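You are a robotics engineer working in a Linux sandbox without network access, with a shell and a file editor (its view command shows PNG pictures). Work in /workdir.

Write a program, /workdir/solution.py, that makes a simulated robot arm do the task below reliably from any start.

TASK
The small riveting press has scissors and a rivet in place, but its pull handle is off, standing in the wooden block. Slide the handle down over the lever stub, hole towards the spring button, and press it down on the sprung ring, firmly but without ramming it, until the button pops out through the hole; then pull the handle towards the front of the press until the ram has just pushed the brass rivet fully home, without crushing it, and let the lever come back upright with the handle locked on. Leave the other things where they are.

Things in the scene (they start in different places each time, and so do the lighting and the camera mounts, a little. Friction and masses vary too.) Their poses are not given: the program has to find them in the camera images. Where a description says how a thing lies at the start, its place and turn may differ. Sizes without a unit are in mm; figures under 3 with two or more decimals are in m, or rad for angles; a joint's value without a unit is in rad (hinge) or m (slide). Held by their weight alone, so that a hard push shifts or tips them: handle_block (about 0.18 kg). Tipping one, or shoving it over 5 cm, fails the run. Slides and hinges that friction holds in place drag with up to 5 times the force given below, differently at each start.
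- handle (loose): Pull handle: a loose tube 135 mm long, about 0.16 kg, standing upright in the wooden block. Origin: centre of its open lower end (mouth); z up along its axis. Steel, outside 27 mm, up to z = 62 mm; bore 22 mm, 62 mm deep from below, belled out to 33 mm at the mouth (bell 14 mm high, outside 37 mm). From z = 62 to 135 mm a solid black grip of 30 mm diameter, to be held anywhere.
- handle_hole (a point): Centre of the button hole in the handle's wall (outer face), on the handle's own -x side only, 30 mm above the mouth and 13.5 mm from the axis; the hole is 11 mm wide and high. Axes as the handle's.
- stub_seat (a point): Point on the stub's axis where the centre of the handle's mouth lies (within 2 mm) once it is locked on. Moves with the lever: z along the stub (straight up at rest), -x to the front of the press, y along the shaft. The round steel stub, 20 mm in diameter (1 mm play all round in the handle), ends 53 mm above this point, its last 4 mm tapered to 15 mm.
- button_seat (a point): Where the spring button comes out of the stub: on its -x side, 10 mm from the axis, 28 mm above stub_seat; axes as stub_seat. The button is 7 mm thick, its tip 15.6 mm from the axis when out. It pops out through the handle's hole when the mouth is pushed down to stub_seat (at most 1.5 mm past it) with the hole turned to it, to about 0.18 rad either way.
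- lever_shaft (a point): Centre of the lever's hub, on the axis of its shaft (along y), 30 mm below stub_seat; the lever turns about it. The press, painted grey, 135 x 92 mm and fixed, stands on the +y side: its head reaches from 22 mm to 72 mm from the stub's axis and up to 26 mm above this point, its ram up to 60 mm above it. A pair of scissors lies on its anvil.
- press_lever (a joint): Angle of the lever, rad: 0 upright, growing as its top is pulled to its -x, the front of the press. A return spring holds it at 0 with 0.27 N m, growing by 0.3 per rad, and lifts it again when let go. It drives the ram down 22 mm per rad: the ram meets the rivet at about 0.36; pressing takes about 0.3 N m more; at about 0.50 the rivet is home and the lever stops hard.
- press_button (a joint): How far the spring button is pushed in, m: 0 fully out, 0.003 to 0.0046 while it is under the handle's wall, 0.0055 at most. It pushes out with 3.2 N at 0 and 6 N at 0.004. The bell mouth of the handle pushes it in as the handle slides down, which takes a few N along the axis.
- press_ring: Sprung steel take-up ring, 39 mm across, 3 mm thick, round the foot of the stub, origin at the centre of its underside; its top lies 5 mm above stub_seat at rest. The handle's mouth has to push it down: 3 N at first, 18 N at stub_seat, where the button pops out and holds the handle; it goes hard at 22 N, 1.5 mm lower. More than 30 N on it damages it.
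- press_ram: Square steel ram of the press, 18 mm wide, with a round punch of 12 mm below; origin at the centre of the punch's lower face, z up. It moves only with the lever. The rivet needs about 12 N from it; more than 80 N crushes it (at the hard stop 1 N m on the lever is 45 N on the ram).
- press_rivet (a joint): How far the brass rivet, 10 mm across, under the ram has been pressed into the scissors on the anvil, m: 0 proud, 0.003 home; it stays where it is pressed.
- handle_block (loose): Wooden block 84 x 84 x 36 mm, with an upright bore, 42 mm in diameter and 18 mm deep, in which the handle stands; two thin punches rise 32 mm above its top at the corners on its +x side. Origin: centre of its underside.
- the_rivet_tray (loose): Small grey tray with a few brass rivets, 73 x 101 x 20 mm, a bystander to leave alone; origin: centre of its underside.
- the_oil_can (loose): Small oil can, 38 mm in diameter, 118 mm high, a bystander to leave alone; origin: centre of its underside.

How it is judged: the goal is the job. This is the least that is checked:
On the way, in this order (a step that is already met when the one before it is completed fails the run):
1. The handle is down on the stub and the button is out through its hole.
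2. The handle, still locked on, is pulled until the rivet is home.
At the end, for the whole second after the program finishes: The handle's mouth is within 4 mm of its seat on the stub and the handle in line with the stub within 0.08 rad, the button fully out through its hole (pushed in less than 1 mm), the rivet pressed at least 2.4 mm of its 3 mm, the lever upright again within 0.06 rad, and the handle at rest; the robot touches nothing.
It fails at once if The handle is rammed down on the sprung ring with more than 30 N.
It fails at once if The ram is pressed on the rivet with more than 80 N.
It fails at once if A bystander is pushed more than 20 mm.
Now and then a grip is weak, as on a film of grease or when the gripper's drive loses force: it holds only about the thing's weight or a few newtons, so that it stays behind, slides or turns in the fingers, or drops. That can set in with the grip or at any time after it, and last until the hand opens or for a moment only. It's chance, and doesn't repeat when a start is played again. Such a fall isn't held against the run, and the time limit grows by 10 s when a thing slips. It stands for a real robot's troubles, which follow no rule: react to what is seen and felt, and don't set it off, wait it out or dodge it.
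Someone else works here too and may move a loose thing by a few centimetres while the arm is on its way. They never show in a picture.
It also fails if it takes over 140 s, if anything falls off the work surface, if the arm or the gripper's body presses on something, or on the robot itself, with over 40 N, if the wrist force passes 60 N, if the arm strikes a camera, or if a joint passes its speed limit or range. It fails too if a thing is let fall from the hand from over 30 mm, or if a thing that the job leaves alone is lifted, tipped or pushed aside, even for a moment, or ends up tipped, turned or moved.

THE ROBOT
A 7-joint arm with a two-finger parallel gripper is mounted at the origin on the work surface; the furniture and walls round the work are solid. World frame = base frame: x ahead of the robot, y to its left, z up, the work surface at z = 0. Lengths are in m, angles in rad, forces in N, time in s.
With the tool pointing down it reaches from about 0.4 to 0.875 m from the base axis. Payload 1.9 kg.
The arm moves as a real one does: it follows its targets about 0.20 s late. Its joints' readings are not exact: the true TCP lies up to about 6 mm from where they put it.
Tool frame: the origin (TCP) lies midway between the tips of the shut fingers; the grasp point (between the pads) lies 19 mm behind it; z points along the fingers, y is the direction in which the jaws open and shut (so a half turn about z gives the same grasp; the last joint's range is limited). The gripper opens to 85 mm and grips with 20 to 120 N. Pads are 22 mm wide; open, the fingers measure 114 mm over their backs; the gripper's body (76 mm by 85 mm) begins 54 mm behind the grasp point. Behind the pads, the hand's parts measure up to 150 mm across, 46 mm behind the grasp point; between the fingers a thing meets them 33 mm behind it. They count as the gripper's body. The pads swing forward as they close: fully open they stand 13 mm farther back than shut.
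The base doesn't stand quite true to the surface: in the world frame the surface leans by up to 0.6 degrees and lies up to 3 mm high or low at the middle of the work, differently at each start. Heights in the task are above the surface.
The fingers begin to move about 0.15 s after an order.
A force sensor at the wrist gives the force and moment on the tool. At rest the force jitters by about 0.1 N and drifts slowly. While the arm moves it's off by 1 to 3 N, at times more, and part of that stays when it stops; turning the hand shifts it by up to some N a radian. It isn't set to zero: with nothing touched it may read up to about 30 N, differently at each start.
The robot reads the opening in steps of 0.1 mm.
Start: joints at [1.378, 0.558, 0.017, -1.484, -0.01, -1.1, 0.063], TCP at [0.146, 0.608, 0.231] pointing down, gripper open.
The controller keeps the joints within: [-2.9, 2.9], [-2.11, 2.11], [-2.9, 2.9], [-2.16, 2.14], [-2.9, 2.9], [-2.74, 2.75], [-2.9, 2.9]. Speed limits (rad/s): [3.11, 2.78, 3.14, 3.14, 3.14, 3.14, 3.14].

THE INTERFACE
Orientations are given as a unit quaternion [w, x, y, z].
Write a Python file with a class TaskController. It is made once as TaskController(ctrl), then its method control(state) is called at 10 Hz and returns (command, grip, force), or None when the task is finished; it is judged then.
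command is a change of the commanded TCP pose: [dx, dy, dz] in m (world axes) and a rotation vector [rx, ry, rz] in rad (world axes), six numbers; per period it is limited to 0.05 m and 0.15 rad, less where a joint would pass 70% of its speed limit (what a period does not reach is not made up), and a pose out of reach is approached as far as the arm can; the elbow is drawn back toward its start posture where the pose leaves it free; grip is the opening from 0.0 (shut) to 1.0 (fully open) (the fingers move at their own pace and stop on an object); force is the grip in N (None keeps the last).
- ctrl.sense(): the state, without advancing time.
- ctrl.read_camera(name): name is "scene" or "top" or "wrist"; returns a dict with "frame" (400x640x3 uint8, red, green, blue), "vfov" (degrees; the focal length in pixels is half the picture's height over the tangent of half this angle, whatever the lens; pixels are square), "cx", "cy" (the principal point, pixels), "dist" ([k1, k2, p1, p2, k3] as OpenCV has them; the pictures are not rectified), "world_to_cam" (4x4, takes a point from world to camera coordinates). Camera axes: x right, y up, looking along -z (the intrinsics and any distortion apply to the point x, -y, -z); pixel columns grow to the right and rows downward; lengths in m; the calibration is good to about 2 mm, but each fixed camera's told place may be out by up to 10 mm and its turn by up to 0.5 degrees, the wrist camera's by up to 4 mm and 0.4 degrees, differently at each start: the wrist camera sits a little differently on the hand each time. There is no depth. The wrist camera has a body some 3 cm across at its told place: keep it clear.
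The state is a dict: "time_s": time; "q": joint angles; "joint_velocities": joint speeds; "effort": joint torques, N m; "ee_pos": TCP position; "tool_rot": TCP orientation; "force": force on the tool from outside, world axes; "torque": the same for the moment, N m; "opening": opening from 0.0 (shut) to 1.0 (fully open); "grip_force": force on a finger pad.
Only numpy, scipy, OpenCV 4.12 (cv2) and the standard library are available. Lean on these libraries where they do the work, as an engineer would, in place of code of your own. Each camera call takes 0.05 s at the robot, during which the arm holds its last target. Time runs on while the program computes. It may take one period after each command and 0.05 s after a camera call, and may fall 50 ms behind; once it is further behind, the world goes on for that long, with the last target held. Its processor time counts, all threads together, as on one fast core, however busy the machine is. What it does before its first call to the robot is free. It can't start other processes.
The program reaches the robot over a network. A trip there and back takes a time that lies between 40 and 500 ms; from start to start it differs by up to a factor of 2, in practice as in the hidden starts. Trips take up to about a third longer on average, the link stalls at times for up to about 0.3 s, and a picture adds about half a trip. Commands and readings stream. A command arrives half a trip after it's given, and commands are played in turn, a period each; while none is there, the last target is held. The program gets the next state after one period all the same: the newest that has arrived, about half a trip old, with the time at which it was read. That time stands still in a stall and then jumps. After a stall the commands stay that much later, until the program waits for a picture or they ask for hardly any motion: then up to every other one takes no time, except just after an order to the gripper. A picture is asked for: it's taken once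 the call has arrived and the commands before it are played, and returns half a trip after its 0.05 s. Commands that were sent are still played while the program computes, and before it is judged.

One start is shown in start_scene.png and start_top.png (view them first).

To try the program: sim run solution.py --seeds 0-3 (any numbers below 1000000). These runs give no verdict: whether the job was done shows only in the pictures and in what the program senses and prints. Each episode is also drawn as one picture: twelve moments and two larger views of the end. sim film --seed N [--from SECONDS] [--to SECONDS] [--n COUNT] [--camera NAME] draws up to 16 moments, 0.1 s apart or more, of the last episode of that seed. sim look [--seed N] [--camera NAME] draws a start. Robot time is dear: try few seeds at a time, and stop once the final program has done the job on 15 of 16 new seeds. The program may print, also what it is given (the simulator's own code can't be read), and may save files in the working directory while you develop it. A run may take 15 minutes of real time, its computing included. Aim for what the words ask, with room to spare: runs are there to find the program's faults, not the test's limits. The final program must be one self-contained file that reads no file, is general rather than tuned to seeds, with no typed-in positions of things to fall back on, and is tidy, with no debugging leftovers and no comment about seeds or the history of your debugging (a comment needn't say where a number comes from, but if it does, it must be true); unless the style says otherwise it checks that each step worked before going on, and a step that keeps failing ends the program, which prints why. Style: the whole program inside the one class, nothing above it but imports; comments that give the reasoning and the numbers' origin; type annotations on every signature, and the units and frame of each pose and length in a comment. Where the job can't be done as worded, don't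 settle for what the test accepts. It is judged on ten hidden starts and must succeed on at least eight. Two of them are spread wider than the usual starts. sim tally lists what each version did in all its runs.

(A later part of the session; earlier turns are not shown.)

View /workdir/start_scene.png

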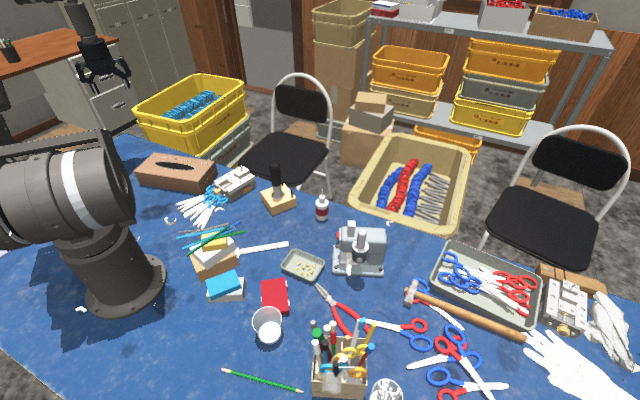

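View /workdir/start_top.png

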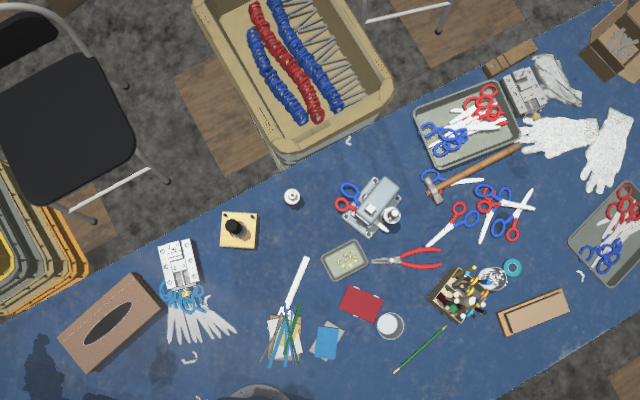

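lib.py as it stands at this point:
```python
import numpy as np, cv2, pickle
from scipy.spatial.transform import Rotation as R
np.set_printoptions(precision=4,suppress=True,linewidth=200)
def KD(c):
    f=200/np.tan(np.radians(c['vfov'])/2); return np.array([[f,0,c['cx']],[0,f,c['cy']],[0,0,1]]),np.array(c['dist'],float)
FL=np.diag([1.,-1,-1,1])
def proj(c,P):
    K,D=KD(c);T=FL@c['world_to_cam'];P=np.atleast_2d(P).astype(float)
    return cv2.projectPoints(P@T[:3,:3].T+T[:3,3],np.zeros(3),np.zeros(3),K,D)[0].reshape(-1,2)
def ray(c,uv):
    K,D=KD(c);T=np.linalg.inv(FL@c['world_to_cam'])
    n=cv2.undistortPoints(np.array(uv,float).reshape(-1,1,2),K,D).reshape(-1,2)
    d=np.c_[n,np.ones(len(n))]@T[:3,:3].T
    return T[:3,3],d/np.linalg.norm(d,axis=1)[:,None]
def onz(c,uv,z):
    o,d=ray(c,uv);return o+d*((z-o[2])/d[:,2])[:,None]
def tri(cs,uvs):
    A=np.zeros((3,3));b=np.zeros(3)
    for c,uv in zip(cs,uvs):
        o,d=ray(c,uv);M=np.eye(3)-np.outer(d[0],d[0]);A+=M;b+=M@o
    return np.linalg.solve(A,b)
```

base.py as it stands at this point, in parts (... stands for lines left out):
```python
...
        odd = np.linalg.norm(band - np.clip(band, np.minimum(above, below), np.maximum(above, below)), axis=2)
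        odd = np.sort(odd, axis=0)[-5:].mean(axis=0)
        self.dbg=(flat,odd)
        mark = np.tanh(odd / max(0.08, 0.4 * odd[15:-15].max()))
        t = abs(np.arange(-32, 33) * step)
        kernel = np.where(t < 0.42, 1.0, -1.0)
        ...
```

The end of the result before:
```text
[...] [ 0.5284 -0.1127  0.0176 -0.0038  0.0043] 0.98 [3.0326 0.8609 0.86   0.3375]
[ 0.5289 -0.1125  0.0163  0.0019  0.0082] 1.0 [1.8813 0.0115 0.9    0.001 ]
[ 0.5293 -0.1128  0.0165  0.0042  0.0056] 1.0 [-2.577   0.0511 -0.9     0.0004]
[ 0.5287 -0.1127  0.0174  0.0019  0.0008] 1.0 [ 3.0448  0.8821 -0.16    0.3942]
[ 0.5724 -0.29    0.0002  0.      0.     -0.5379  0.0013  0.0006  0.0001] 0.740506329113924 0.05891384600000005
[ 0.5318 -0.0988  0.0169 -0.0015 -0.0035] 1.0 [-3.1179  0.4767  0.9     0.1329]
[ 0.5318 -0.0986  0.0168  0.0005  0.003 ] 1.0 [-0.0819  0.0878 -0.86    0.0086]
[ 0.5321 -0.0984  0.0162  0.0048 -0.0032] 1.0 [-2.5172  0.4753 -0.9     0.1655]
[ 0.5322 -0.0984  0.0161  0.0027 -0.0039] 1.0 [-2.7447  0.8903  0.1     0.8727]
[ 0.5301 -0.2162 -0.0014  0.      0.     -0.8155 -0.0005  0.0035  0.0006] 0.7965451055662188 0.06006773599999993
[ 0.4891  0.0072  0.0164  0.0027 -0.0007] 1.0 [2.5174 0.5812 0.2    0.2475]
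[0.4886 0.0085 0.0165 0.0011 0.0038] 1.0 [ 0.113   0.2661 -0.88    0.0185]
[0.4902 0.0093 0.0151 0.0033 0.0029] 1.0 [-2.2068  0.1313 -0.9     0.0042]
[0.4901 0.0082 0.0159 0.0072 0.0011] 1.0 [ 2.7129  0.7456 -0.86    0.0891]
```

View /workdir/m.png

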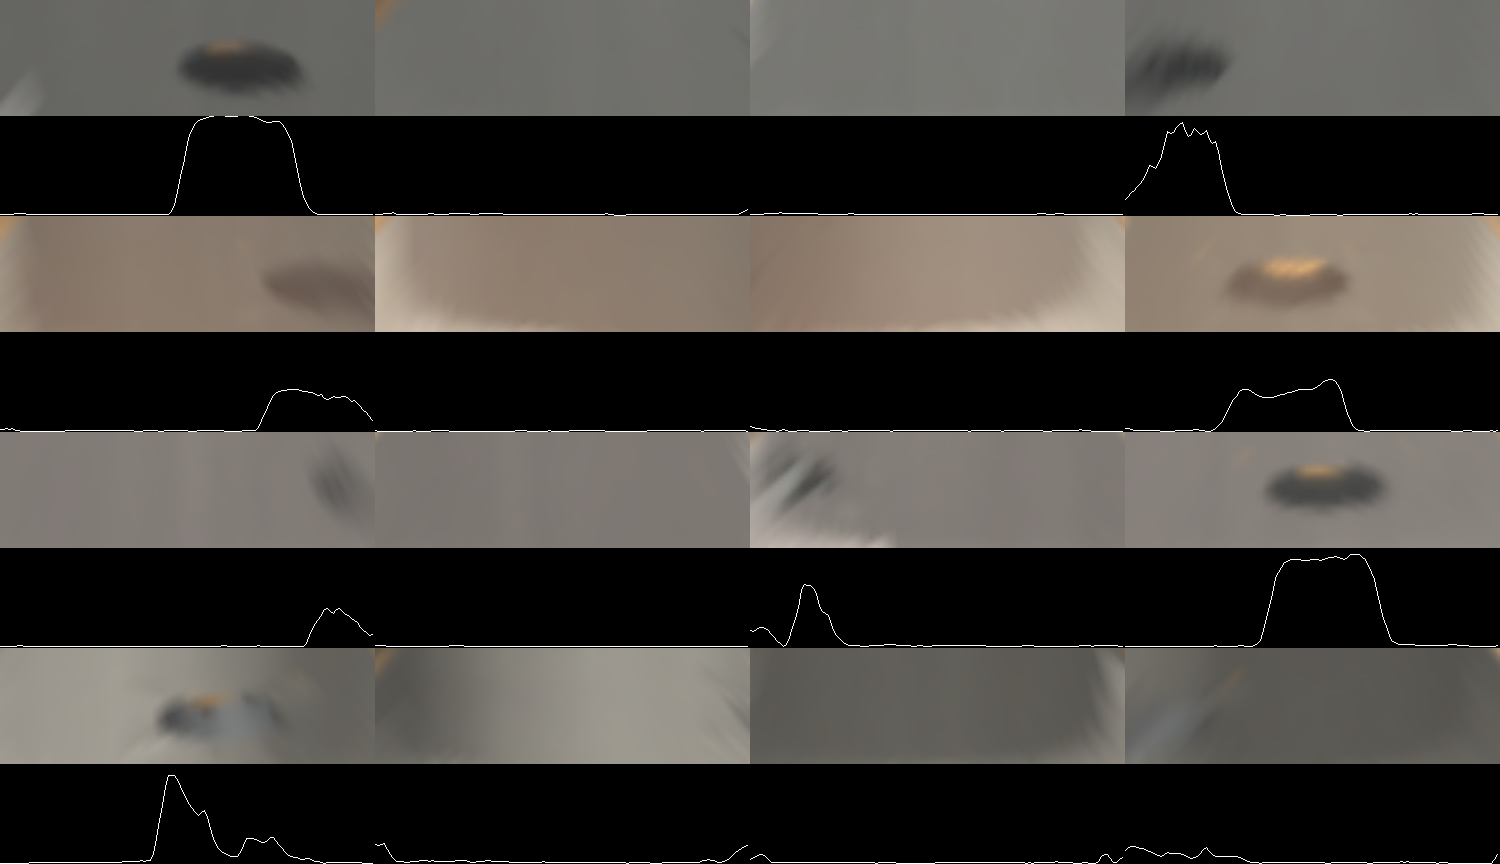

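```bash
cd /workdir; sed -i 's/np.tanh(odd \/ max(0.08, 0.4 \* odd\[15:-15\].max()))/np.tanh(odd \/ max(0.06, 0.2 * odd[15:-15].max()))/' base.py; cat > probe_tail.py <<'E'

    def zero(self):
        yield from self.settle()
        f=[]
        for _ in range(4):
            yield np.zeros(6); f.append(np.r_[self.state['force'],self.state['torque']])
        self.bias=np.mean(f,0)
    def F(self): return self.state['force']-self.bias[:3]
    def job(self):
        import pickle,time
        self.log=[];self.tag='';self.P=[];self.bias=np.zeros(6)
        try:
            for c in self.job2():
                self.log.append((self.tag,self.state,self.pos.copy(),self.bias.copy())); yield c
        finally:
            pickle.dump((self.log,self.P,self.__dict__.get('info')),open('/workdir/d/p3_%d.pk'%(time.time()*10),'wb'))
    def job2(self):
        np.set_printoptions(precision=4,suppress=True)
        top=self.ctrl.read_camera('top')
        press,s1=self.spot_press(top); block,s2=self.spot_block(top)
        cams=[]
        for y in (press[5],press[5]+2.2):
            yield from self.move(press[:3]+[0,0,.23]-.03*self.heading(y),y)
            cams.append((yield from self.look()))
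        x,q=self.fit(cams,[self.not_blue(c['frame']) for c in cams],self.press_parts,np.r_[press,0,0,0],np.array([.02,.02,.006,0,0,.2,.003,.003,.002]),(40,25,12,6,3,3))
        print(x,q,self.state['time_s']); self.mount=x[6:]
        h=np.r_[block[:2],.018+x[2],0,0,0,x[6:]]
        for tw in (2.6,2.3):
            y=self.bearing(h)+tw
            yield from self.move(h[:3]+[0,0,.157]+.025*self.heading(y),y)
            c=yield from self.look()
            h,q=self.fit([c],[self.darkness(c['frame'])],self.grip_parts,np.r_[h[:3],0,0,0,h[6:]],np.array([.02,.02,.003,.01,.01,0,0,0,0]),(40,25,12,6,3,3))
            hole=self.find_hole(c,h); print(h,q,hole)
        gy=hole[0]-.75
        g=self.place(h,[0,0,.091])
        yield from self.move(g+[0,0,.05],gy); yield from self.move(g,speed=.08)
        self.tag='close'
        yield from self.zero()
        self.P.append((yield from self.look()))
        self.grip=0.
        yield from self.wait(18)
        self.P.append((yield from self.look()))
        self.tag='lift'
        yield from self.move(g+[0,0,.012],speed=.02)
        self.P.append((yield from self.look()))
        seat=x[:3]+[0,0,self.SEAT_Z]; self.info=(x,h,hole,g,seat)
        yield from self.move(np.r_[g[:2],seat[2]+.091+.08],speed=.15)
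        yield from self.move(seat+[0,0,.091+.08],x[5]+np.pi-.75,speed=.15)
        self.P.append((yield from self.look()))
        yield from self.move(seat+[0,0,.091+.062])
        yield from self.zero()
        self.tag='insert'
        while self.F()[2]<21 and self.pos[2]>seat[2]+.091-.012:
            f=self.F(); lat=np.clip(f[:2]-np.clip(f[:2],-1,1),-5,5)*.00003
            v=.0008 if self.pos[2]>seat[2]+.091+.014 else (.0002 if f[2]<12 else .0001)
            if np.hypot(*f[:2])>10: v=0
            yield self.step(self.pos+np.r_[lat,-v])
        self.tag='hold'
        yield from self.wait(12)
        self.P.append((yield from self.look()))
        self.tag='tug'; z0=self.pos[2]
        while self.F()[2]>-5 and self.pos[2]<z0+.012: yield self.step(self.pos+[0,0,.0002])
        yield from self.wait(8)
        self.tag='open'; self.grip=1.
        yield from self.wait(14)
        self.P.append((yield from self.look()))
        front=-self.heading(x[5]); shaft=seat-[0,0,.03]; up=np.array([0,0,1.])
        def tcp(t): return shaft+.145*(np.sin(t)*front+np.cos(t)*up)+.015*(np.sin(t)*up-np.cos(t)*front)+.0425*front-.013*up
        yield from self.move(tcp(0)-.0275*front,x[5]+np.pi/2)
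        yield from self.move(tcp(-.04))
        yield from self.zero()
        self.P.append((yield from self.look()))
        self.tag='pull';t=-.04
        while t<.65:
            r=self.state['ee_pos']-.0425*front+.013*up-shaft; f=-self.F()
            M=r[2]*(f@front)-(r@front)*f[2]
            if M>1.5: break
            t+=.008 if t<.3 else .002
            yield self.step(tcp(t))
        self.tag='home';print(t,M)
        yield from self.wait(8)
        self.P.append((yield from self.look()))
        self.tag='back'
        while t>-.1:
            t-=.015; yield self.step(tcp(t))
        yield from self.move(self.pos+[0,0,.07]-.01*front)
        yield from self.settle()
E
cat base.py probe_tail.py > p3.py; sim run p3.py --seeds 0; cat > pl.py <<'E'
from lib import *
import glob,sys
log,P,info=pickle.load(open(sorted(glob.glob('d/p3*'))[-1],'rb'));x,h,hole,g,seat=info
front=-np.array([np.cos(x[5]),np.sin(x[5]),0]);up=np.array([0,0,1.]);shaft=seat-[0,0,.03]
for i,(tag,s,p,b) in enumerate(log):
    f=s['force']-b[:3];m=s['torque']-b[3:]
    if tag in('close','lift') and i%3==0: print(tag,'%.2f'%s['time_s'],((s['ee_pos']-p)*1e3).round(1),f.round(1),round(s['opening'],3),round(s['grip_force'],1))
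    if tag in('insert','hold','tug','open') and i%2==0: print(tag,'%.2f'%s['time_s'],((p-seat)*1e3-[0,0,91]).round(1),((s['ee_pos']-seat)*1e3-[0,0,91]).round(2),f.round(1),m.round(2))
    if tag in('pull','home','back') and i%2==0:
        r=s['ee_pos']-.0425*front+.013*up-shaft;rc=p-.0425*front+.013*up-shaft;a=lambda r:np.arctan2(r@front,r[2])+.103
        print(tag,'%.2f %.3f %.3f M %.2f'%(s['time_s'],a(rc),a(r),-(r[2]*(f@front)-(r@front)*f[2])),f.round(1))
im=[c['frame'][...,::-1] for c in P];im+=[im[0]*0]*(len(im)%2)
cv2.imwrite('m.png',np.vstack([np.hstack(im[i:i+2]) for i in range(0,len(im),2)]))
E
python3 pl.py
```

View /workdir/m.png

```text
seed 0: ran (92.91 s, 0.65 s of it while the program computed)
  peaks (forces smoothed over 0.04 s; joint_speed as a share of its limit): {'wrist_N': 25.56, 'joint_speed': 0.39}
  printed:
    [ 0.5131 -0.1962  0.0034  0.      0.     -0.8434  0.0006  0.0032  0.    ] 0.806949806949807 9.675
    [ 0.4321  0.0691  0.0215 -0.002   0.0016  0.      0.0006  0.0032  0.    ] 1.0 (2.7882656562987016, 0.9247866666807634, 0.33999999999999986, 0.9512768983840942)
    [ 0.432   0.069   0.0217 -0.0029  0.002   0.      0.0006  0.0032  0.    ] 1.0 (2.810377966641311, 0.8868010338486695, 0.54, 0.9439795613288879)
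    0.5900000000000004 1.5368600220798943
seed 0 drawn, picture: /workdir/pics/film_7_0.png
1 run
close 16.48 [ 3.4  1.5 44.2] [  3.    8.  -13.5] 1.0 0.0
close 16.77 [ 1.9  0.8 14. ] [  2.6   8.5 -13.6] 1.0 0.0
close 17.08 [0.4 0.4 1.6] [  3.6   8.  -13.6] 1.0 0.0
close 17.37 [0.1 0.3 1.2] [  3.5   8.1 -14. ] 1.0 0.0
close 17.64 [-0.7  0.1  0.6] [  3.6   8.2 -14.1] 1.0 0.0
close 17.95 [-1.4 -0.1  0.3] [  3.4   8.4 -13.8] 1.0 0.0
close 18.27 [-2.  -0.2  0. ] [  3.5   8.1 -14. ] 1.0 0.0
close 18.55 [0.2 0.3 0.8] [  3.4   8.2 -13.6] 1.0 0.0
close 18.88 [0.2 0.3 0.9] [ 0.   0.1 -0.1] 1.0 0.0
close 19.18 [0.2 0.3 0.9] [ 0.1  0.1 -0. ] 1.0 0.0
close 20.30 [0.1 0.3 0.9] [0.1 0.  0. ] 1.0 0.0
close 20.61 [0.2 0.3 0.9] [ 0.1  0.1 -0. ] 1.0 0.0
close 20.91 [ 0.2 -0.1  1. ] [ 0.1 -0.2 -0.2] 0.734 0.0
close 21.16 [-0.   0.4  1.1] [-1.2 -0.1  9.9] 0.334 58.3
close 21.49 [0.3 0.4 1.1] [-1.5 -0.3  7.3] 0.334 58.7
close 21.80 [0.3 0.4 1.1] [-1.3 -0.1  6.7] 0.334 58.7
close 22.08 [0.3 0.4 1.1] [-1.5 -0.1  7.1] 0.334 58.7
lift 23.22 [ 0.3  0.4 -1.9] [-1.1  0.1  6.3] 0.334 58.8
lift 23.52 [  0.3   0.4 -10.1] [-1.1  0.1  6.3] 0.334 58.8
lift 23.80 [  0.3   0.4 -10.9] [0.4 0.6 5.5] 0.334 58.7
lift 24.06 [ -1.1   0.3 -12.3] [ 0.1  0.4 -2.8] 0.332 59.1
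lift 25.27 [  0.1   0.3 -47.3] [-0.1  0.1 -1.8] 0.332 59.2
lift 25.57 [  -0.     0.3 -115.4] [ 0.3 -0.2 -2.2] 0.332 59.2
lift 25.88 [  -0.2    0.1 -139.7] [-0.1 -0.4 -2.6] 0.332 59.2
lift 26.14 [ -3.8   6.8 -96.4] [ 1.4 -0.3 -3.4] 0.332 59.2
lift 26.48 [-23.9  39.9 -29.3] [ 0.2 -0.4 -1.3] 0.332 59.2
lift 26.74 [-50.2  96.9  -1.2] [-0.5 -0.4 -1.5] 0.332 59.2
lift 26.92 [-68.1 166.1   2.2] [-0.4  1.  -1.9] 0.332 59.2
lift 27.36 [-47.1 175.3   1.1] [-0.4  1.1 -2.6] 0.332 59.2
lift 27.67 [-28.2 162.1   1.5] [-0.6  1.2 -2.6] 0.332 59.2
lift 27.95 [-10.2  99.5   1. ] [ 0.2 -0.6 -1.7] 0.332 59.2
lift 28.27 [-1.5 34.6  5.2] [-1.2  0.1 -2.6] 0.332 59.2
lift 29.52 [ 1.7  0.  20.2] [ 0.8  0.7 -1.8] 0.332 59.2
lift 29.82 [-0.1  0.5 18.9] [ 0.9  0.8 -1.6] 0.332 59.2
lift 30.12 [0.1 0.4 8.9] [ 0.2 -0.2 -0.8] 0.332 59.2
lift 30.43 [0.1 0.3 1.1] [ 0.7  0.2 -2. ] 0.332 59.2
lift 30.73 [ 0.1  0.3 -0.2] [ 0.4  0.3 -1.7] 0.332 59.2
lift 31.02 [ 0.1  0.4 -0.5] [ 0.6  0.3 -2. ] 0.332 59.2
lift 31.31 [0.1 0.3 0.8] [ 0.8  0.3 -1.8] 0.332 59.2
lift 31.61 [0.1 0.3 0.9] [ 0.7  0.3 -1.7] 0.332 59.2
lift 31.82 [0.1 0.3 0.9] [ 0.7  0.2 -1.7] 0.332 59.2
lift 32.20 [0.1 0.3 0.9] [ 0.7  0.2 -1.8] 0.332 59.2
insert 32.48 [ 0.   0.  60.4] [ 0.14  0.32 62.93] [ 0.  -0.   0.1] [-0.02  0.01  0.02]
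insert 32.71 [ 0.   0.  58.8] [ 0.15  0.33 62.93] [ 0.   0.  -0.1] [-0.01  0.01  0.01]
insert 32.91 [ 0.   0.  57.2] [ 0.14  0.32 62.94] [ 0. -0. -0.] [-0.01 -0.01  0.01]
insert 33.12 [ 0.   0.  55.6] [ 0.15  0.32 62.93] [-0.  0.  0.] [-0.   -0.01  0.  ]
insert 33.31 [ 0.  0. 54.] [ 0.18  0.31 62.47] [ 0.1  0.2 -0.1] [-0.    0.02  0.01]
insert 33.49 [ 0.   0.  52.4] [ 0.17  0.32 61.42] [0.  0.4 0.1] [-0.    0.01  0.01]
insert 33.73 [ 0.   0.  50.8] [ 0.19  0.3  60.05] [-0.2  0.1 -0. ] [ 0.   -0.01  0.  ]
insert 33.86 [ 0.   0.  49.2] [ 0.22  0.32 59.28] [ 0.3 -0.1  0.2] [-0.    0.01  0.01]
insert 34.08 [ 0.   0.  47.6] [ 0.26  0.31 58.03] [-0.  -0.1  0.4] [0.   0.01 0.  ]
insert 34.30 [ 0.  0. 46.] [ 0.18  0.32 55.28] [-0.2 -0.  -0.3] [-0.01  0.01  0.01]
insert 34.51 [ 0.   0.  44.4] [ 0.15  0.31 53.03] [0.  0.1 0.3] [0.   0.01 0.  ]
insert 34.72 [ 0.   0.  42.8] [ 0.15  0.31 51.33] [ 0.  -0.   0.4] [-0.    0.01  0.01]
insert 34.90 [ 0.   0.  41.2] [ 0.13  0.32 49.82] [-0.4  0.3  0.2] [-0.01  0.01 -0.  ]
insert 35.12 [ 0.   0.  39.6] [ 0.16  0.32 48.1 ] [ 0.2 -0.2  0. ] [-0.01 -0.    0.02]
insert 35.33 [ 0.  0. 38.] [ 0.15  0.31 46.4 ] [-0.1 -0.1  0.2] [-0.01  0.02 -0.  ]
insert 35.48 [ 0.   0.  36.4] [ 0.15  0.32 45.15] [-0.3 -0.3  0.2] [-0.01  0.    0.01]
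insert 35.73 [ 0.   0.  34.8] [ 0.15  0.31 43.22] [-0.   0.2 -0.1] [0.01 0.02 0.01]
insert 35.90 [ 0.   0.  33.2] [ 0.16  0.32 41.82] [-0.2 -0.1  0.3] [0.   0.02 0.01]
insert 36.12 [ 0.   0.  31.6] [ 0.15  0.32 40.08] [-0.3 -0.1  0.3] [-0.03  0.    0.01]
insert 36.33 [ 0.  0. 30.] [ 0.15  0.32 38.42] [ 0.1 -0.2 -0. ] [-0.    0.01  0.01]
insert 36.50 [ 0.   0.  28.4] [ 0.14  0.32 37.02] [ 0.1 -0.1  0. ] [-0.01  0.01  0.01]
insert 36.70 [ 0.   0.  26.8] [ 0.15  0.32 35.41] [-0.2  0.   0. ] [0.01 0.01 0.02]
insert 36.88 [ 0.   0.  25.2] [ 0.16  0.33 33.96] [-0.2  0.1  0.1] [-0.    0.02  0.02]
insert 37.12 [ 0.   0.  23.6] [ 0.15  0.31 32.02] [-0.2 -0.2  0.2] [-0.01 -0.    0.  ]
insert 37.33 [ 0.  0. 22.] [ 0.03  0.42 30.4 ] [-0.4  0.4  0.7] [0.16 0.17 0.01]
insert 37.52 [-0.   0.  20.4] [-0.1   0.58 28.77] [-1.4  1.1  1.1] [0.43 0.38 0.01]
insert 37.70 [-0.1  0.  18.8] [-0.11  0.53 27.44] [-2.   1.3  2.6] [0.48 0.61 0.01]
insert 37.92 [-0.2  0.  17.2] [-0.05  0.52 25.59] [-2.6  1.4  3.1] [0.51 0.75 0.02]
insert 38.11 [-0.3  0.1 15.6] [-0.01  0.5  24.12] [-3.1  1.7  3.6] [0.54 0.83 0.01]
insert 38.32 [-0.4  0.2 14. ] [ 0.    0.34 22.48] [-3.   2.7  3.8] [ 0.74  0.89 -0.  ]
insert 38.52 [-0.6  0.3 13.6] [-0.01  0.28 20.9 ] [-3.4  2.7  4.1] [ 0.79  0.93 -0.  ]
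insert 38.73 [-0.7  0.4 13.2] [-0.07  0.33 19.04] [-2.9  3.2  1.2] [ 0.81  0.84 -0.  ]
insert 38.89 [-0.8  0.5 12.8] [-0.1   0.3  17.83] [-3.1  2.9  1.4] [ 0.84  0.83 -0.  ]
insert 39.12 [-0.9  0.6 12.4] [-0.15  0.29 16.05] [-3.   3.4  1.2] [0.88 0.75 0.01]
insert 39.31 [-1.   0.8 12. ] [-0.26  0.37 14.82] [-2.4  3.   1.1] [0.78 0.62 0.  ]
insert 39.52 [-1.1  0.9 11.6] [-0.36  0.42 14.33] [-2.   2.7  1.1] [ 0.7   0.51 -0.01]
insert 39.71 [-1.1  1.  11.2] [-0.44  0.49 13.96] [-1.4  2.2  1.4] [0.58 0.42 0.01]
insert 39.90 [-1.1  1.  10.8] [-0.54  0.56 13.58] [-0.9  1.8  1.5] [0.46 0.29 0.  ]
insert 40.11 [-1.1  1.  10.4] [-0.66  0.63 13.16] [-0.7  1.2  1.7] [ 0.32  0.18 -0.  ]
insert 40.31 [-1.1  1.  10. ] [-0.77  0.69 12.77] [-0.1  0.8  1.8] [0.21 0.08 0.01]
insert 40.52 [-1.1  1.   9.6] [-0.87  0.75 12.31] [0.3 0.2 1.9] [ 0.06 -0.03  0.01]
insert 40.66 [-1.1  1.   9.2] [-0.9   0.8  12.05] [ 0.6 -0.3  2.1] [-0.01 -0.06  0.01]
insert 40.92 [-1.1  1.   8.8] [-0.96  0.87 11.49] [ 0.7 -0.5  1.9] [-0.13 -0.16  0.01]
insert 41.08 [-1.1  1.   8.4] [-0.96  0.9  11.17] [ 0.8 -0.7  2.4] [-0.16 -0.2   0.02]
insert 41.33 [-1.1  1.   8. ] [-0.98  0.95 10.67] [ 1.3 -0.9  2.5] [-0.22 -0.26  0.  ]
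insert 41.52 [-1.1  1.   7.6] [-0.98  0.99 10.29] [ 1.3 -1.   2.2] [-0.25 -0.29 -0.  ]
insert 41.73 [-1.1  1.   7.2] [-1.    1.01  9.86] [ 1.4 -1.3  2.2] [-0.28 -0.35 -0.  ]
insert 41.88 [-1.   1.   6.8] [-1.    1.02  9.54] [ 1.4 -1.3  3.1] [-0.3  -0.33  0.01]
insert 42.08 [-1.   1.   6.4] [-0.99  1.01  9.32] [ 1.1 -1.3  5.4] [-0.29 -0.18  0.  ]
insert 42.30 [-1.  1.  6.] [-0.99  1.    8.85] [ 1.1 -1.4  6.5] [-0.27 -0.16 -0.  ]
insert 42.51 [-1.   1.   5.6] [-0.97  0.98  8.45] [ 0.8 -1.4  7.4] [-0.26 -0.1   0.01]
insert 42.70 [-1.   0.9  5.2] [-0.96  0.96  8.14] [ 0.6 -1.2  8.8] [-0.25 -0.03  0.02]
insert 42.92 [-1.   0.9  4.8] [-0.95  0.94  7.77] [ 0.3 -1.2  9.5] [-0.24  0.03  0.01]
insert 43.11 [-1.   0.9  4.4] [-0.93  0.92  7.48] [ 0.1 -0.9 10.3] [-0.23  0.07  0.  ]
insert 43.28 [-1.   0.9  4. ] [-0.93  0.93  7.18] [-0.1 -1.2 11.3] [-0.19  0.13  0.  ]
insert 43.51 [-1.   0.9  3.7] [-0.92  0.9   6.83] [-0.3 -0.8 12.2] [-0.17  0.16  0.  ]
insert 43.72 [-1.   0.9  3.5] [-0.92  0.9   6.46] [-0.6 -0.8 13.1] [-0.15  0.21  0.01]
insert 43.88 [-1.   0.9  3.1] [-0.92  0.91  5.98] [ 0.2 -0.8 11.1] [-0.15  0.06 -0.02]
insert 44.12 [-1.   0.9  2.8] [-0.91  0.88  5.63] [-0.4 -0.6 12.9] [-0.11  0.18  0.01]
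insert 44.29 [-1.   0.9  2.6] [-0.91  0.87  5.44] [-0.5 -0.4 13.7] [-0.11  0.21 -0.  ]
insert 44.50 [-1.   0.9  2.4] [-0.91  0.86  5.26] [-0.7 -0.4 14.5] [-0.09  0.28  0.01]
insert 44.73 [-1.   0.9  2.1] [-0.91  0.87  4.88] [-0.4 -0.6 12. ] [-0.11  0.18 -0.01]
insert 44.92 [-1.   0.9  1.9] [-0.87  0.84  4.62] [-0.9 -0.3 15.2] [-0.09  0.32 -0.  ]
insert 45.09 [-1.   0.9  1.7] [-0.85  0.83  4.57] [-1.4 -0.4 15.9] [-0.06  0.43  0.01]
insert 45.30 [-1.1  0.9  1.5] [-0.81  0.8   4.48] [-1.9 -0.2 16.7] [-0.01  0.52 -0.  ]
insert 45.46 [-1.2  0.9  1.3] [-0.78  0.78  4.39] [-2.3 -0.  17.5] [ 0.01  0.63 -0.01]
insert 45.71 [-1.3  0.9  1.1] [-0.71  0.77  4.22] [-2.8  0.2 18.1] [ 0.05  0.78 -0.01]
insert 45.90 [-1.4  0.9  0.9] [-0.67  0.73  4.11] [-3.   0.2 18.3] [0.07 0.86 0.  ]
insert 46.12 [-1.4  0.9  0.7] [-0.79  0.78  3.7 ] [-1.6  0.  19.6] [0.03 0.43 0.01]
insert 46.30 [-1.4  0.9  0.5] [-0.81  0.77  3.61] [-1.5  0.  19.8] [0.03 0.41 0.01]
insert 46.52 [-1.5  0.9  0.3] [-0.82  0.76  3.48] [-1.3  0.1 20.2] [ 0.02  0.42 -0.  ]
insert 46.72 [-1.5  0.9  0.1] [-0.86  0.78  3.34] [-1.4 -0.  20.7] [ 0.01  0.41 -0.  ]
hold 46.92 [-1.5  0.9 -0. ] [-0.87  0.77  3.23] [-1.3  0.1 21. ] [0.01 0.42 0.01]
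hold 47.10 [-1.5  0.9 -0. ] [-0.87  0.77  3.15] [-1.4  0.  21.3] [0.01 0.45 0.  ]
hold 47.30 [-1.5  0.9 -0. ] [-0.89  0.76  3.06] [-1.5  0.  21.5] [0.01 0.45 0.01]
hold 47.50 [-1.5  0.9 -0. ] [-0.88  0.77  2.96] [-1.6 -0.  22. ] [0.01 0.45 0.  ]
hold 47.73 [-1.5  0.9 -0. ] [-0.87  0.74  2.64] [-1.7  0.2 27.3] [ 0.05  0.49 -0.01]
hold 47.92 [-1.5  0.9 -0. ] [-0.87  0.74  2.65] [-1.6  0.2 27.2] [0.04 0.48 0.  ]
hold 48.10 [-1.5  0.9 -0. ] [-0.87  0.74  2.65] [-1.6  0.2 27.2] [0.05 0.49 0.01]
hold 48.33 [-1.5  0.9 -0. ] [-0.86  0.76  2.65] [-1.7  0.2 27.3] [ 0.05  0.48 -0.01]
tug 48.52 [-1.5  0.9  0.2] [-0.85  0.74  2.66] [-1.6  0.2 27.2] [0.05 0.5  0.01]
tug 49.58 [-1.5  0.9  0.6] [-0.88  0.75  2.63] [-1.7  0.2 27.2] [0.05 0.47 0.  ]
tug 49.73 [-1.5  0.9  1. ] [-0.86  0.74  2.65] [-1.6  0.3 27.3] [ 0.04  0.48 -0.  ]
tug 49.93 [-1.5  0.9  1.4] [-0.87  0.75  2.64] [-1.7  0.3 27.3] [ 0.05  0.5  -0.01]
tug 50.13 [-1.5  0.9  1.8] [-0.87  0.75  2.64] [-1.6  0.3 27.2] [ 0.05  0.48 -0.  ]
tug 50.31 [-1.5  0.9  2.2] [-0.86  0.74  2.66] [-1.6  0.2 27.2] [0.04 0.48 0.  ]
tug 50.57 [-1.5  0.9  2.6] [-0.88  0.74  2.63] [-1.6  0.3 27.3] [0.05 0.49 0.01]
tug 50.73 [-1.5  0.9  3. ] [-0.86  0.75  2.63] [-1.7  0.2 27.3] [ 0.04  0.48 -0.  ]
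tug 50.96 [-1.5  0.9  3.4] [-0.86  0.73  2.65] [-1.7  0.2 27.3] [0.05 0.49 0.01]
tug 51.16 [-1.5  0.9  3.8] [-0.86  0.75  2.65] [-1.6  0.2 27.3] [ 0.05  0.51 -0.  ]
tug 51.36 [-1.5  0.9  4.2] [-0.86  0.75  2.64] [-1.6  0.2 27.3] [ 0.05  0.49 -0.01]
tug 51.57 [-1.5  0.9  4.6] [-0.86  0.73  2.64] [-1.7  0.3 27.2] [0.03 0.46 0.  ]
tug 51.77 [-1.5  0.9  5. ] [-0.91  0.78  2.66] [-0.3 -0.1 26.7] [-0.02  0.12  0.01]
tug 51.95 [-1.5  0.9  5.4] [-0.93  0.77  2.65] [-0.2 -0.1 26.7] [-0.02  0.12  0.01]
tug 52.17 [-1.5  0.9  5.8] [-1.05  0.84  2.66] [ 1.7 -0.5 26. ] [-0.11 -0.34  0.02]
tug 52.37 [-1.5  0.9  6.2] [-1.16  0.88  2.66] [ 2.3 -0.5 25.8] [-0.12 -0.55  0.02]
tug 52.58 [-1.5  0.9  6.6] [-1.26  0.93  2.66] [ 3.1 -0.5 25.6] [-0.11 -0.79 -0.01]
tug 52.77 [-1.5  0.9  7. ] [-1.37  0.98  2.67] [ 3.9 -0.3 25.3] [-0.12 -1.01 -0.  ]
tug 52.92 [-1.5  0.9  7.4] [-1.46  1.01  2.67] [ 4.6 -0.4 25.3] [-0.12 -1.18  0.02]
tug 53.17 [-1.5  0.9  7.8] [-1.57  1.06  2.67] [ 5.5 -0.2 25.1] [-0.1  -1.46  0.01]
tug 53.36 [-1.5  0.9  8.2] [-1.67  1.1   2.68] [ 6.3 -0.2 24.8] [-0.12 -1.69  0.01]
tug 53.58 [-1.5  0.9  8.6] [-1.83  1.18  3.09] [ 6.7 -0.2 20.6] [-0.12 -1.8   0.02]
tug 53.71 [-1.5  0.9  9. ] [-1.9   1.22  3.21] [ 7.   0.1 20.1] [-0.1  -1.87  0.03]
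tug 53.93 [-1.5  0.9  9.4] [-2.03  1.3   3.45] [ 7.7 -0.1 19.3] [-0.11 -2.08  0.02]
tug 54.16 [-1.5  0.9  9.8] [-2.17  1.33  3.7 ] [ 8.4 -0.  18.6] [-0.11 -2.27  0.03]
tug 54.35 [-1.5  0.9 10.2] [-2.29  1.41  3.88] [ 9.   0.2 17.9] [-0.09 -2.42  0.03]
tug 54.56 [-1.5  0.9 10.6] [-2.32  1.84  4.08] [ 8.4 -1.2 17.4] [-0.49 -2.32  0.02]
tug 54.77 [-1.5  0.9 11. ] [-2.44  1.92  4.29] [ 9.  -1.1 16.7] [-0.49 -2.5   0.02]
tug 54.97 [-1.5  0.9 11.4] [-2.53  1.98  4.46] [ 9.6 -1.  14.7] [-0.46 -2.69  0.03]
tug 55.16 [-1.5  0.9 11.8] [-2.5   1.97  4.78] [ 9.1 -1.3  9. ] [-0.47 -2.53  0.02]
tug 55.37 [-1.5  0.9 12. ] [-2.51  1.98  4.87] [ 9.8 -1.2  7.6] [-0.49 -2.67  0.03]
tug 55.57 [-1.5  0.9 12. ] [-2.52  2.01  4.96] [10.2 -1.2  5.8] [-0.5  -2.81  0.04]
tug 55.74 [-1.5  0.9 12. ] [-2.53  2.03  5.05] [10.6 -1.1  4.2] [-0.5  -2.91  0.03]
tug 55.98 [-1.5  0.9 12. ] [-2.59  2.06  5.26] [11.  -1.1 -1.5] [-0.51 -3.07  0.01]
open 56.15 [-1.5  0.9 12. ] [-2.64  2.1   5.38] [11.5 -1.2 -3.2] [-0.49 -3.16  0.02]
open 56.34 [-1.5  0.9 12. ] [-2.6   2.39  5.36] [10.2 -2.4 -1.2] [-0.86 -2.92  0.01]
open 56.57 [-1.5  0.9 12. ] [-2.59  2.45  5.36] [10.1 -2.9 -0.8] [-0.88 -2.89  0.01]
open 56.74 [-1.5  0.9 12. ] [-2.6   2.45  5.37] [10.1 -2.9 -0.7] [-0.87 -2.9  -0.02]
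open 56.93 [-1.5  0.9 12. ] [-5.23  3.31  5.31] [-0.2  0.3  1.7] [-0.01 -0.    0.  ]
open 57.17 [-1.5  0.9 12. ] [-3.19  2.73  9.67] [-0.1  0.3  1.5] [-0.02 -0.02 -0.  ]
open 57.36 [-1.5  0.9 12. ] [-1.7   2.27 12.01] [-0.2 -0.1  1.5] [-0.    0.01  0.01]
open 57.58 [-1.5  0.9 12. ] [-1.22  2.13 12.55] [0.1 0.1 1.9] [ 0.01  0.01 -0.  ]
open 57.73 [-1.5  0.9 12. ] [-1.08  2.1  12.73] [-0.2  0.   1.7] [-0.01  0.01  0.01]
open 57.98 [-1.5  0.9 12. ] [-1.01  2.06 12.85] [-0.1  0.1  1.6] [-0. -0. -0.]
open 58.98 [-1.2  0.7 11.8] [-1.24  1.41 12.87] [-0.   0.1  1.7] [-0.    0.    0.01]
open 59.18 [-0.7  0.5 11.5] [-1.25  1.4  12.86] [0.  0.1 1.6] [-0.01 -0.    0.02]
open 59.40 [-0.3  0.2 11.2] [-1.24  1.39 12.87] [0.1 0.2 1.7] [-0.01  0.01  0.01]
open 59.54 [-0.  0. 11.] [-1.53 -0.1  13.35] [-0.5 -0.5  1.8] [-0.01  0.02  0.01]
open 59.78 [-3.6  4.1 10.8] [-1.5  -3.   16.84] [-1.  -0.   1.9] [-0.03  0.01 -0.  ]
open 59.96 [-14.4  16.2  10.3] [-1.23 -3.17 16.39] [ 0.2 -1.   1.9] [-0.06  0.01 -0.  ]
open 60.20 [-14.4  16.2  10.3] [-0.81 -3.48 15.79] [1.2 1.  2.2] [-0.08  0.05  0.01]
open 60.40 [-14.4  16.2  10.3] [-0.68 -3.56 15.51] [ 0.3 -0.4  1.4] [-0.09  0.07  0.02]
open 60.59 [-14.4  16.2  10.3] [-2.31  2.69 13.76] [ 1.2 -0.9  0.7] [-0.1   0.02  0.02]
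open 60.79 [-14.4  16.2  10.3] [-12.64  13.6   12.58] [0.8 0.2 1.8] [-0.09  0.07  0.02]
open 60.98 [-14.4  16.2  10.3] [-13.68  17.24  11.86] [ 1.3 -0.5  2. ] [-0.1   0.06  0.03]
open 61.20 [-14.4  16.2  10.3] [-13.4   18.97  11.09] [ 0.8 -0.2  1.5] [-0.08  0.03  0.03]
open 61.38 [-14.4  16.2  10.3] [-14.01  17.34  11.21] [ 0.5 -0.4  2. ] [-0.09  0.05  0.01]
open 61.57 [-14.4  16.2  10.3] [-14.24  16.67  11.23] [ 0.7 -0.2  1.7] [-0.1   0.05  0.02]
open 61.76 [-14.4  16.2  10.3] [-14.3   16.52  11.23] [ 0.7 -0.1  1.7] [-0.1   0.05  0.01]
open 61.98 [-14.4  16.2  10.3] [-14.29  16.53  11.22] [ 0.7 -0.1  1.7] [-0.1   0.05  0.01]
open 62.20 [-14.4  16.2  10.3] [-14.3   16.54  11.22] [ 0.7 -0.2  1.7] [-0.09  0.06  0.02]
open 62.40 [-14.4  16.2  10.3] [-14.3   16.53  11.22] [ 0.7 -0.1  1.7] [-0.1   0.06  0.01]
open 62.60 [-14.4  16.2  10.3] [-14.29  16.55  11.21] [ 0.7 -0.1  1.6] [-0.1   0.05  0.01]
open 62.80 [-14.4  16.2  10.3] [-14.29  16.54  11.23] [ 0.8 -0.2  1.7] [-0.09  0.07  0.02]
open 62.99 [-14.4  16.2  10.3] [-14.3   16.54  11.21] [-0.  0. -0.] [-0. -0.  0.]
open 63.15 [-14.4  16.2  10.3] [-14.29  16.53  11.22] [-0.   0.   0.1] [-0.01 -0.02 -0.  ]
pull 63.37 -0.032 -0.038 M -0.01 [-0.   0.   0.1]
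pull 64.43 -0.016 -0.038 M -0.01 [-0.   0.   0.2]
pull 64.63 -0.000 -0.038 M -0.00 [-0. -0. -0.]
pull 64.83 0.016 -0.038 M 0.00 [-0.  -0.   0.1]
pull 65.03 0.032 -0.027 M 0.01 [-0.1 -0.1 -0. ]
pull 65.20 0.048 -0.018 M 0.05 [ 0.1 -0.4  0. ]
pull 65.44 0.064 -0.003 M 0.04 [ 0.2 -0.1 -0.3]
pull 65.57 0.080 0.005 M 0.14 [ 0.7 -0.7  0.2]
pull 65.83 0.096 0.030 M 0.29 [ 0.7 -2.1  1. ]
pull 66.04 0.112 0.046 M 0.29 [ 0.3 -2.3  0.6]
pull 66.22 0.128 0.053 M 0.28 [ 0.2 -2.4  1.7]
pull 66.38 0.144 0.065 M 0.23 [ 0.3 -1.9  1.4]
pull 66.64 0.160 0.087 M 0.29 [ 0.5 -2.2  1.6]
pull 66.84 0.176 0.103 M 0.26 [ 0.3 -2.1  1.4]
pull 67.03 0.192 0.117 M 0.31 [ 0.5 -2.4  1.6]
pull 67.24 0.208 0.134 M 0.29 [ 0.5 -2.1  2. ]
pull 67.42 0.224 0.149 M 0.30 [ 0.3 -2.3  1.9]
pull 67.64 0.240 0.166 M 0.29 [ 0.3 -2.3  2.1]
pull 67.83 0.256 0.182 M 0.30 [ 0.5 -2.1  1.9]
pull 68.01 0.272 0.196 M 0.28 [-0.1 -2.4  2.1]
pull 68.21 0.288 0.212 M 0.23 [-0.4 -2.2  2.1]
pull 68.42 0.304 0.230 M 0.33 [ 0.4 -2.4  1.6]
pull 68.62 0.308 0.246 M 0.32 [ 0.1 -2.5  1.7]
pull 68.82 0.312 0.262 M 0.26 [ 0.2 -2.   1.4]
pull 68.98 0.316 0.275 M 0.25 [-0.2 -2.1  1.5]
pull 69.17 0.320 0.291 M 0.32 [-0.3 -2.8  1.8]
pull 69.42 0.324 0.303 M 0.27 [ 0.9 -1.5  0.7]
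pull 69.62 0.328 0.307 M 0.28 [ 1.3 -1.2  0.9]
pull 69.84 0.332 0.311 M 0.28 [ 1.4 -1.1  0.8]
pull 70.00 0.336 0.314 M 0.26 [ 1.5 -0.9  0.9]
pull 70.24 0.340 0.319 M 0.33 [ 1.5 -1.3  1.3]
pull 70.43 0.344 0.323 M 0.26 [ 1.3 -1.   1. ]
pull 70.64 0.348 0.327 M 0.28 [ 1.5 -1.   1. ]
pull 70.82 0.352 0.331 M 0.27 [ 1.  -1.3  1.1]
pull 71.03 0.356 0.337 M 0.30 [ 1.  -1.5  1.3]
pull 71.22 0.360 0.340 M 0.28 [ 0.9 -1.4  1.2]
pull 71.44 0.364 0.344 M 0.29 [ 1.1 -1.3  1.3]
pull 71.62 0.368 0.348 M 0.29 [ 0.9 -1.5  1.4]
pull 71.80 0.372 0.353 M 0.27 [ 0.5 -1.7  1.5]
pull 72.04 0.376 0.358 M 0.32 [ 0.6 -1.8  1.8]
pull 72.23 0.380 0.361 M 0.28 [ 0.7 -1.4  1.6]
pull 72.42 0.384 0.365 M 0.30 [ 0.8 -1.7  1.4]
pull 72.62 0.388 0.369 M 0.28 [ 0.5 -1.6  1.6]
pull 72.79 0.392 0.372 M 0.32 [ 0.8 -1.7  1.5]
pull 73.02 0.396 0.376 M 0.28 [ 0.8 -1.5  1.4]
pull 73.22 0.400 0.379 M 0.38 [ 1.  -2.   1.8]
pull 73.40 0.404 0.382 M 0.57 [ 1.6 -3.1  2.3]
pull 73.62 0.408 0.387 M 0.58 [ 1.8 -2.9  2.8]
pull 73.82 0.412 0.391 M 0.55 [ 1.9 -2.5  2.7]
pull 74.04 0.416 0.396 M 0.55 [ 1.8 -2.6  2.6]
pull 74.23 0.420 0.399 M 0.55 [ 1.7 -2.6  2.8]
pull 74.38 0.424 0.402 M 0.56 [ 1.6 -2.8  2.7]
pull 74.63 0.428 0.407 M 0.57 [ 2.  -2.4  3. ]
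pull 74.81 0.432 0.413 M 0.52 [ 1.4 -2.4  3. ]
pull 75.03 0.436 0.416 M 0.52 [ 1.3 -2.6  2.9]
pull 75.23 0.440 0.420 M 0.52 [ 1.2 -2.6  3.1]
pull 75.44 0.444 0.424 M 0.53 [ 1.4 -2.5  3.1]
pull 75.63 0.448 0.428 M 0.58 [ 1.5 -2.7  3.3]
pull 75.83 0.452 0.432 M 0.55 [ 1.2 -2.6  3.6]
pull 76.02 0.456 0.435 M 0.54 [ 1.5 -2.4  3.2]
pull 76.24 0.460 0.440 M 0.53 [ 1.5 -2.3  3.2]
pull 76.43 0.464 0.443 M 0.52 [ 1.4 -2.1  3.5]
pull 76.62 0.468 0.448 M 0.46 [ 0.3 -2.5  3.5]
pull 76.83 0.472 0.453 M 0.54 [ 1.2 -2.4  3.8]
pull 77.03 0.476 0.457 M 0.52 [ 1.3 -2.1  3.7]
pull 77.22 0.480 0.460 M 0.52 [ 1.2 -2.   3.9]
pull 77.39 0.484 0.464 M 0.54 [ 1.4 -2.   4. ]
pull 77.63 0.488 0.468 M 0.52 [ 1.1 -2.1  3.9]
pull 77.82 0.492 0.472 M 0.55 [ 1.3 -2.1  4. ]
pull 77.99 0.496 0.475 M 0.54 [ 1.2 -2.1  4.1]
pull 78.23 0.500 0.480 M 0.54 [ 1.4 -1.8  4.2]
pull 78.42 0.504 0.483 M 0.55 [ 1.5 -1.8  4.3]
pull 78.61 0.508 0.487 M 0.56 [ 1.3 -1.9  4.4]
pull 78.82 0.512 0.491 M 0.55 [ 1.4 -1.8  4.5]
pull 78.88 0.516 0.492 M 0.55 [ 1.4 -1.7  4.5]
pull 79.23 0.520 0.500 M 0.51 [ 1.1 -1.6  4.5]
pull 79.44 0.524 0.504 M 0.56 [ 1.1 -1.9  4.8]
pull 79.62 0.528 0.508 M 0.57 [ 1.  -2.   4.7]
pull 79.83 0.532 0.512 M 0.58 [ 1.  -2.   4.9]
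pull 80.03 0.536 0.516 M 0.55 [ 1.1 -1.8  4.7]
pull 80.22 0.540 0.519 M 0.57 [ 1.  -1.8  5. ]
pull 80.44 0.544 0.522 M 0.69 [ 1.5 -2.3  5.5]
pull 80.63 0.548 0.525 M 0.75 [ 1.5 -2.5  6.1]
pull 80.79 0.552 0.527 M 0.83 [ 1.9 -2.7  6.4]
pull 81.03 0.556 0.531 M 0.86 [ 1.7 -2.6  7.4]
pull 81.24 0.560 0.534 M 0.89 [ 1.6 -2.4  8.3]
pull 81.42 0.564 0.538 M 0.88 [ 1.3 -2.2  8.9]
pull 81.62 0.568 0.541 M 0.88 [ 0.9 -1.9  9.9]
pull 81.84 0.572 0.546 M 0.57 [ 2.4 -2.   2.5]
pull 82.04 0.576 0.551 M 0.93 [ 2.9 -4.   4.6]
pull 82.22 0.580 0.555 M 1.12 [ 3.1 -4.5  6.4]
pull 82.44 0.584 0.557 M 1.30 [ 3.5 -4.7  8.2]
pull 82.64 0.588 0.559 M 1.43 [ 3.9 -5.4  8.9]
home 82.83 0.590 0.561 M 1.54 [ 4.7 -6.2  8. ]
home 83.04 0.590 0.563 M 1.69 [ 5.1 -6.7  9. ]
home 83.22 0.590 0.565 M 1.80 [ 5.4 -7.3  9.4]
home 83.38 0.590 0.566 M 1.91 [ 5.7 -7.8  9.9]
home 83.64 0.590 0.569 M 2.08 [ 6.2 -8.5 10.8]
home 83.80 0.590 0.569 M 2.10 [ 6.3 -8.5 11. ]
back 84.00 0.575 0.569 M 2.08 [ 6.2 -8.5 10.8]
back 85.06 0.545 0.569 M 2.08 [ 6.6 -8.5 10.3]
back 85.27 0.515 0.569 M 2.06 [ 6.6 -8.5 10.1]
back 85.46 0.485 0.569 M 2.07 [ 6.6 -8.4 10.2]
back 85.67 0.455 0.569 M 2.07 [ 6.5 -8.6 10.1]
back 85.88 0.425 0.563 M 1.21 [ 6.  -7.1 -0.4]
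back 86.06 0.395 0.550 M 0.43 [ 2.8 -2.1 -0.4]
back 86.27 0.365 0.502 M 0.20 [1.  0.2 2.2]
back 86.47 0.335 0.458 M 0.28 [ 1.1 -0.4  2.7]
back 86.67 0.305 0.430 M 0.22 [-0.  -1.1  2.4]
back 86.83 0.275 0.405 M 0.14 [-0.3 -0.7  2.4]
back 87.04 0.245 0.374 M 0.26 [-0.  -1.7  2.1]
back 87.26 0.215 0.342 M 0.19 [ 0.1 -0.9  2.2]
back 87.47 0.185 0.308 M 0.14 [-0.5 -1.3  1.6]
back 87.67 0.155 0.277 M 0.24 [ 0.8 -1.   1.8]
back 87.88 0.125 0.248 M 0.27 [ 0.8 -1.5  1.5]
back 88.03 0.095 0.224 M 0.19 [ 0.5 -1.   1.7]
back 88.28 0.065 0.188 M 0.28 [ 1.2 -1.3  1.8]
back 88.46 0.035 0.161 M 0.19 [ 1.1 -0.6  2.2]
back 88.67 0.005 0.129 M 0.24 [ 1.1 -1.1  1.8]
back 88.88 -0.025 0.099 M 0.21 [ 0.7 -1.2  2. ]
back 89.07 -0.055 0.070 M 0.21 [ 0.7 -1.4  2.1]
back 89.28 -0.085 0.039 M 0.24 [ 0.9 -1.5  1.8]
back 89.47 -0.115 0.013 M 0.01 [ 0.1 -0.   0.3]
back 89.62 -0.104 -0.011 M -0.00 [0.1 0.1 0.4]
back 89.88 -0.092 -0.050 M 0.06 [ 0.1 -0.5  0.5]
back 90.07 -0.090 -0.079 M -0.05 [-0.3  0.2 -0.2]
back 90.24 -0.090 -0.102 M 0.04 [ 0.1 -0.1 -0.7]
back 90.45 -0.090 -0.104 M -0.12 [-0.9  0.3 -0.2]
back 90.67 -0.090 -0.097 M -0.10 [-0.3  0.2  0.9]
back 90.88 -0.090 -0.091 M 0.00 [-0.4 -0.2 -0.5]
```

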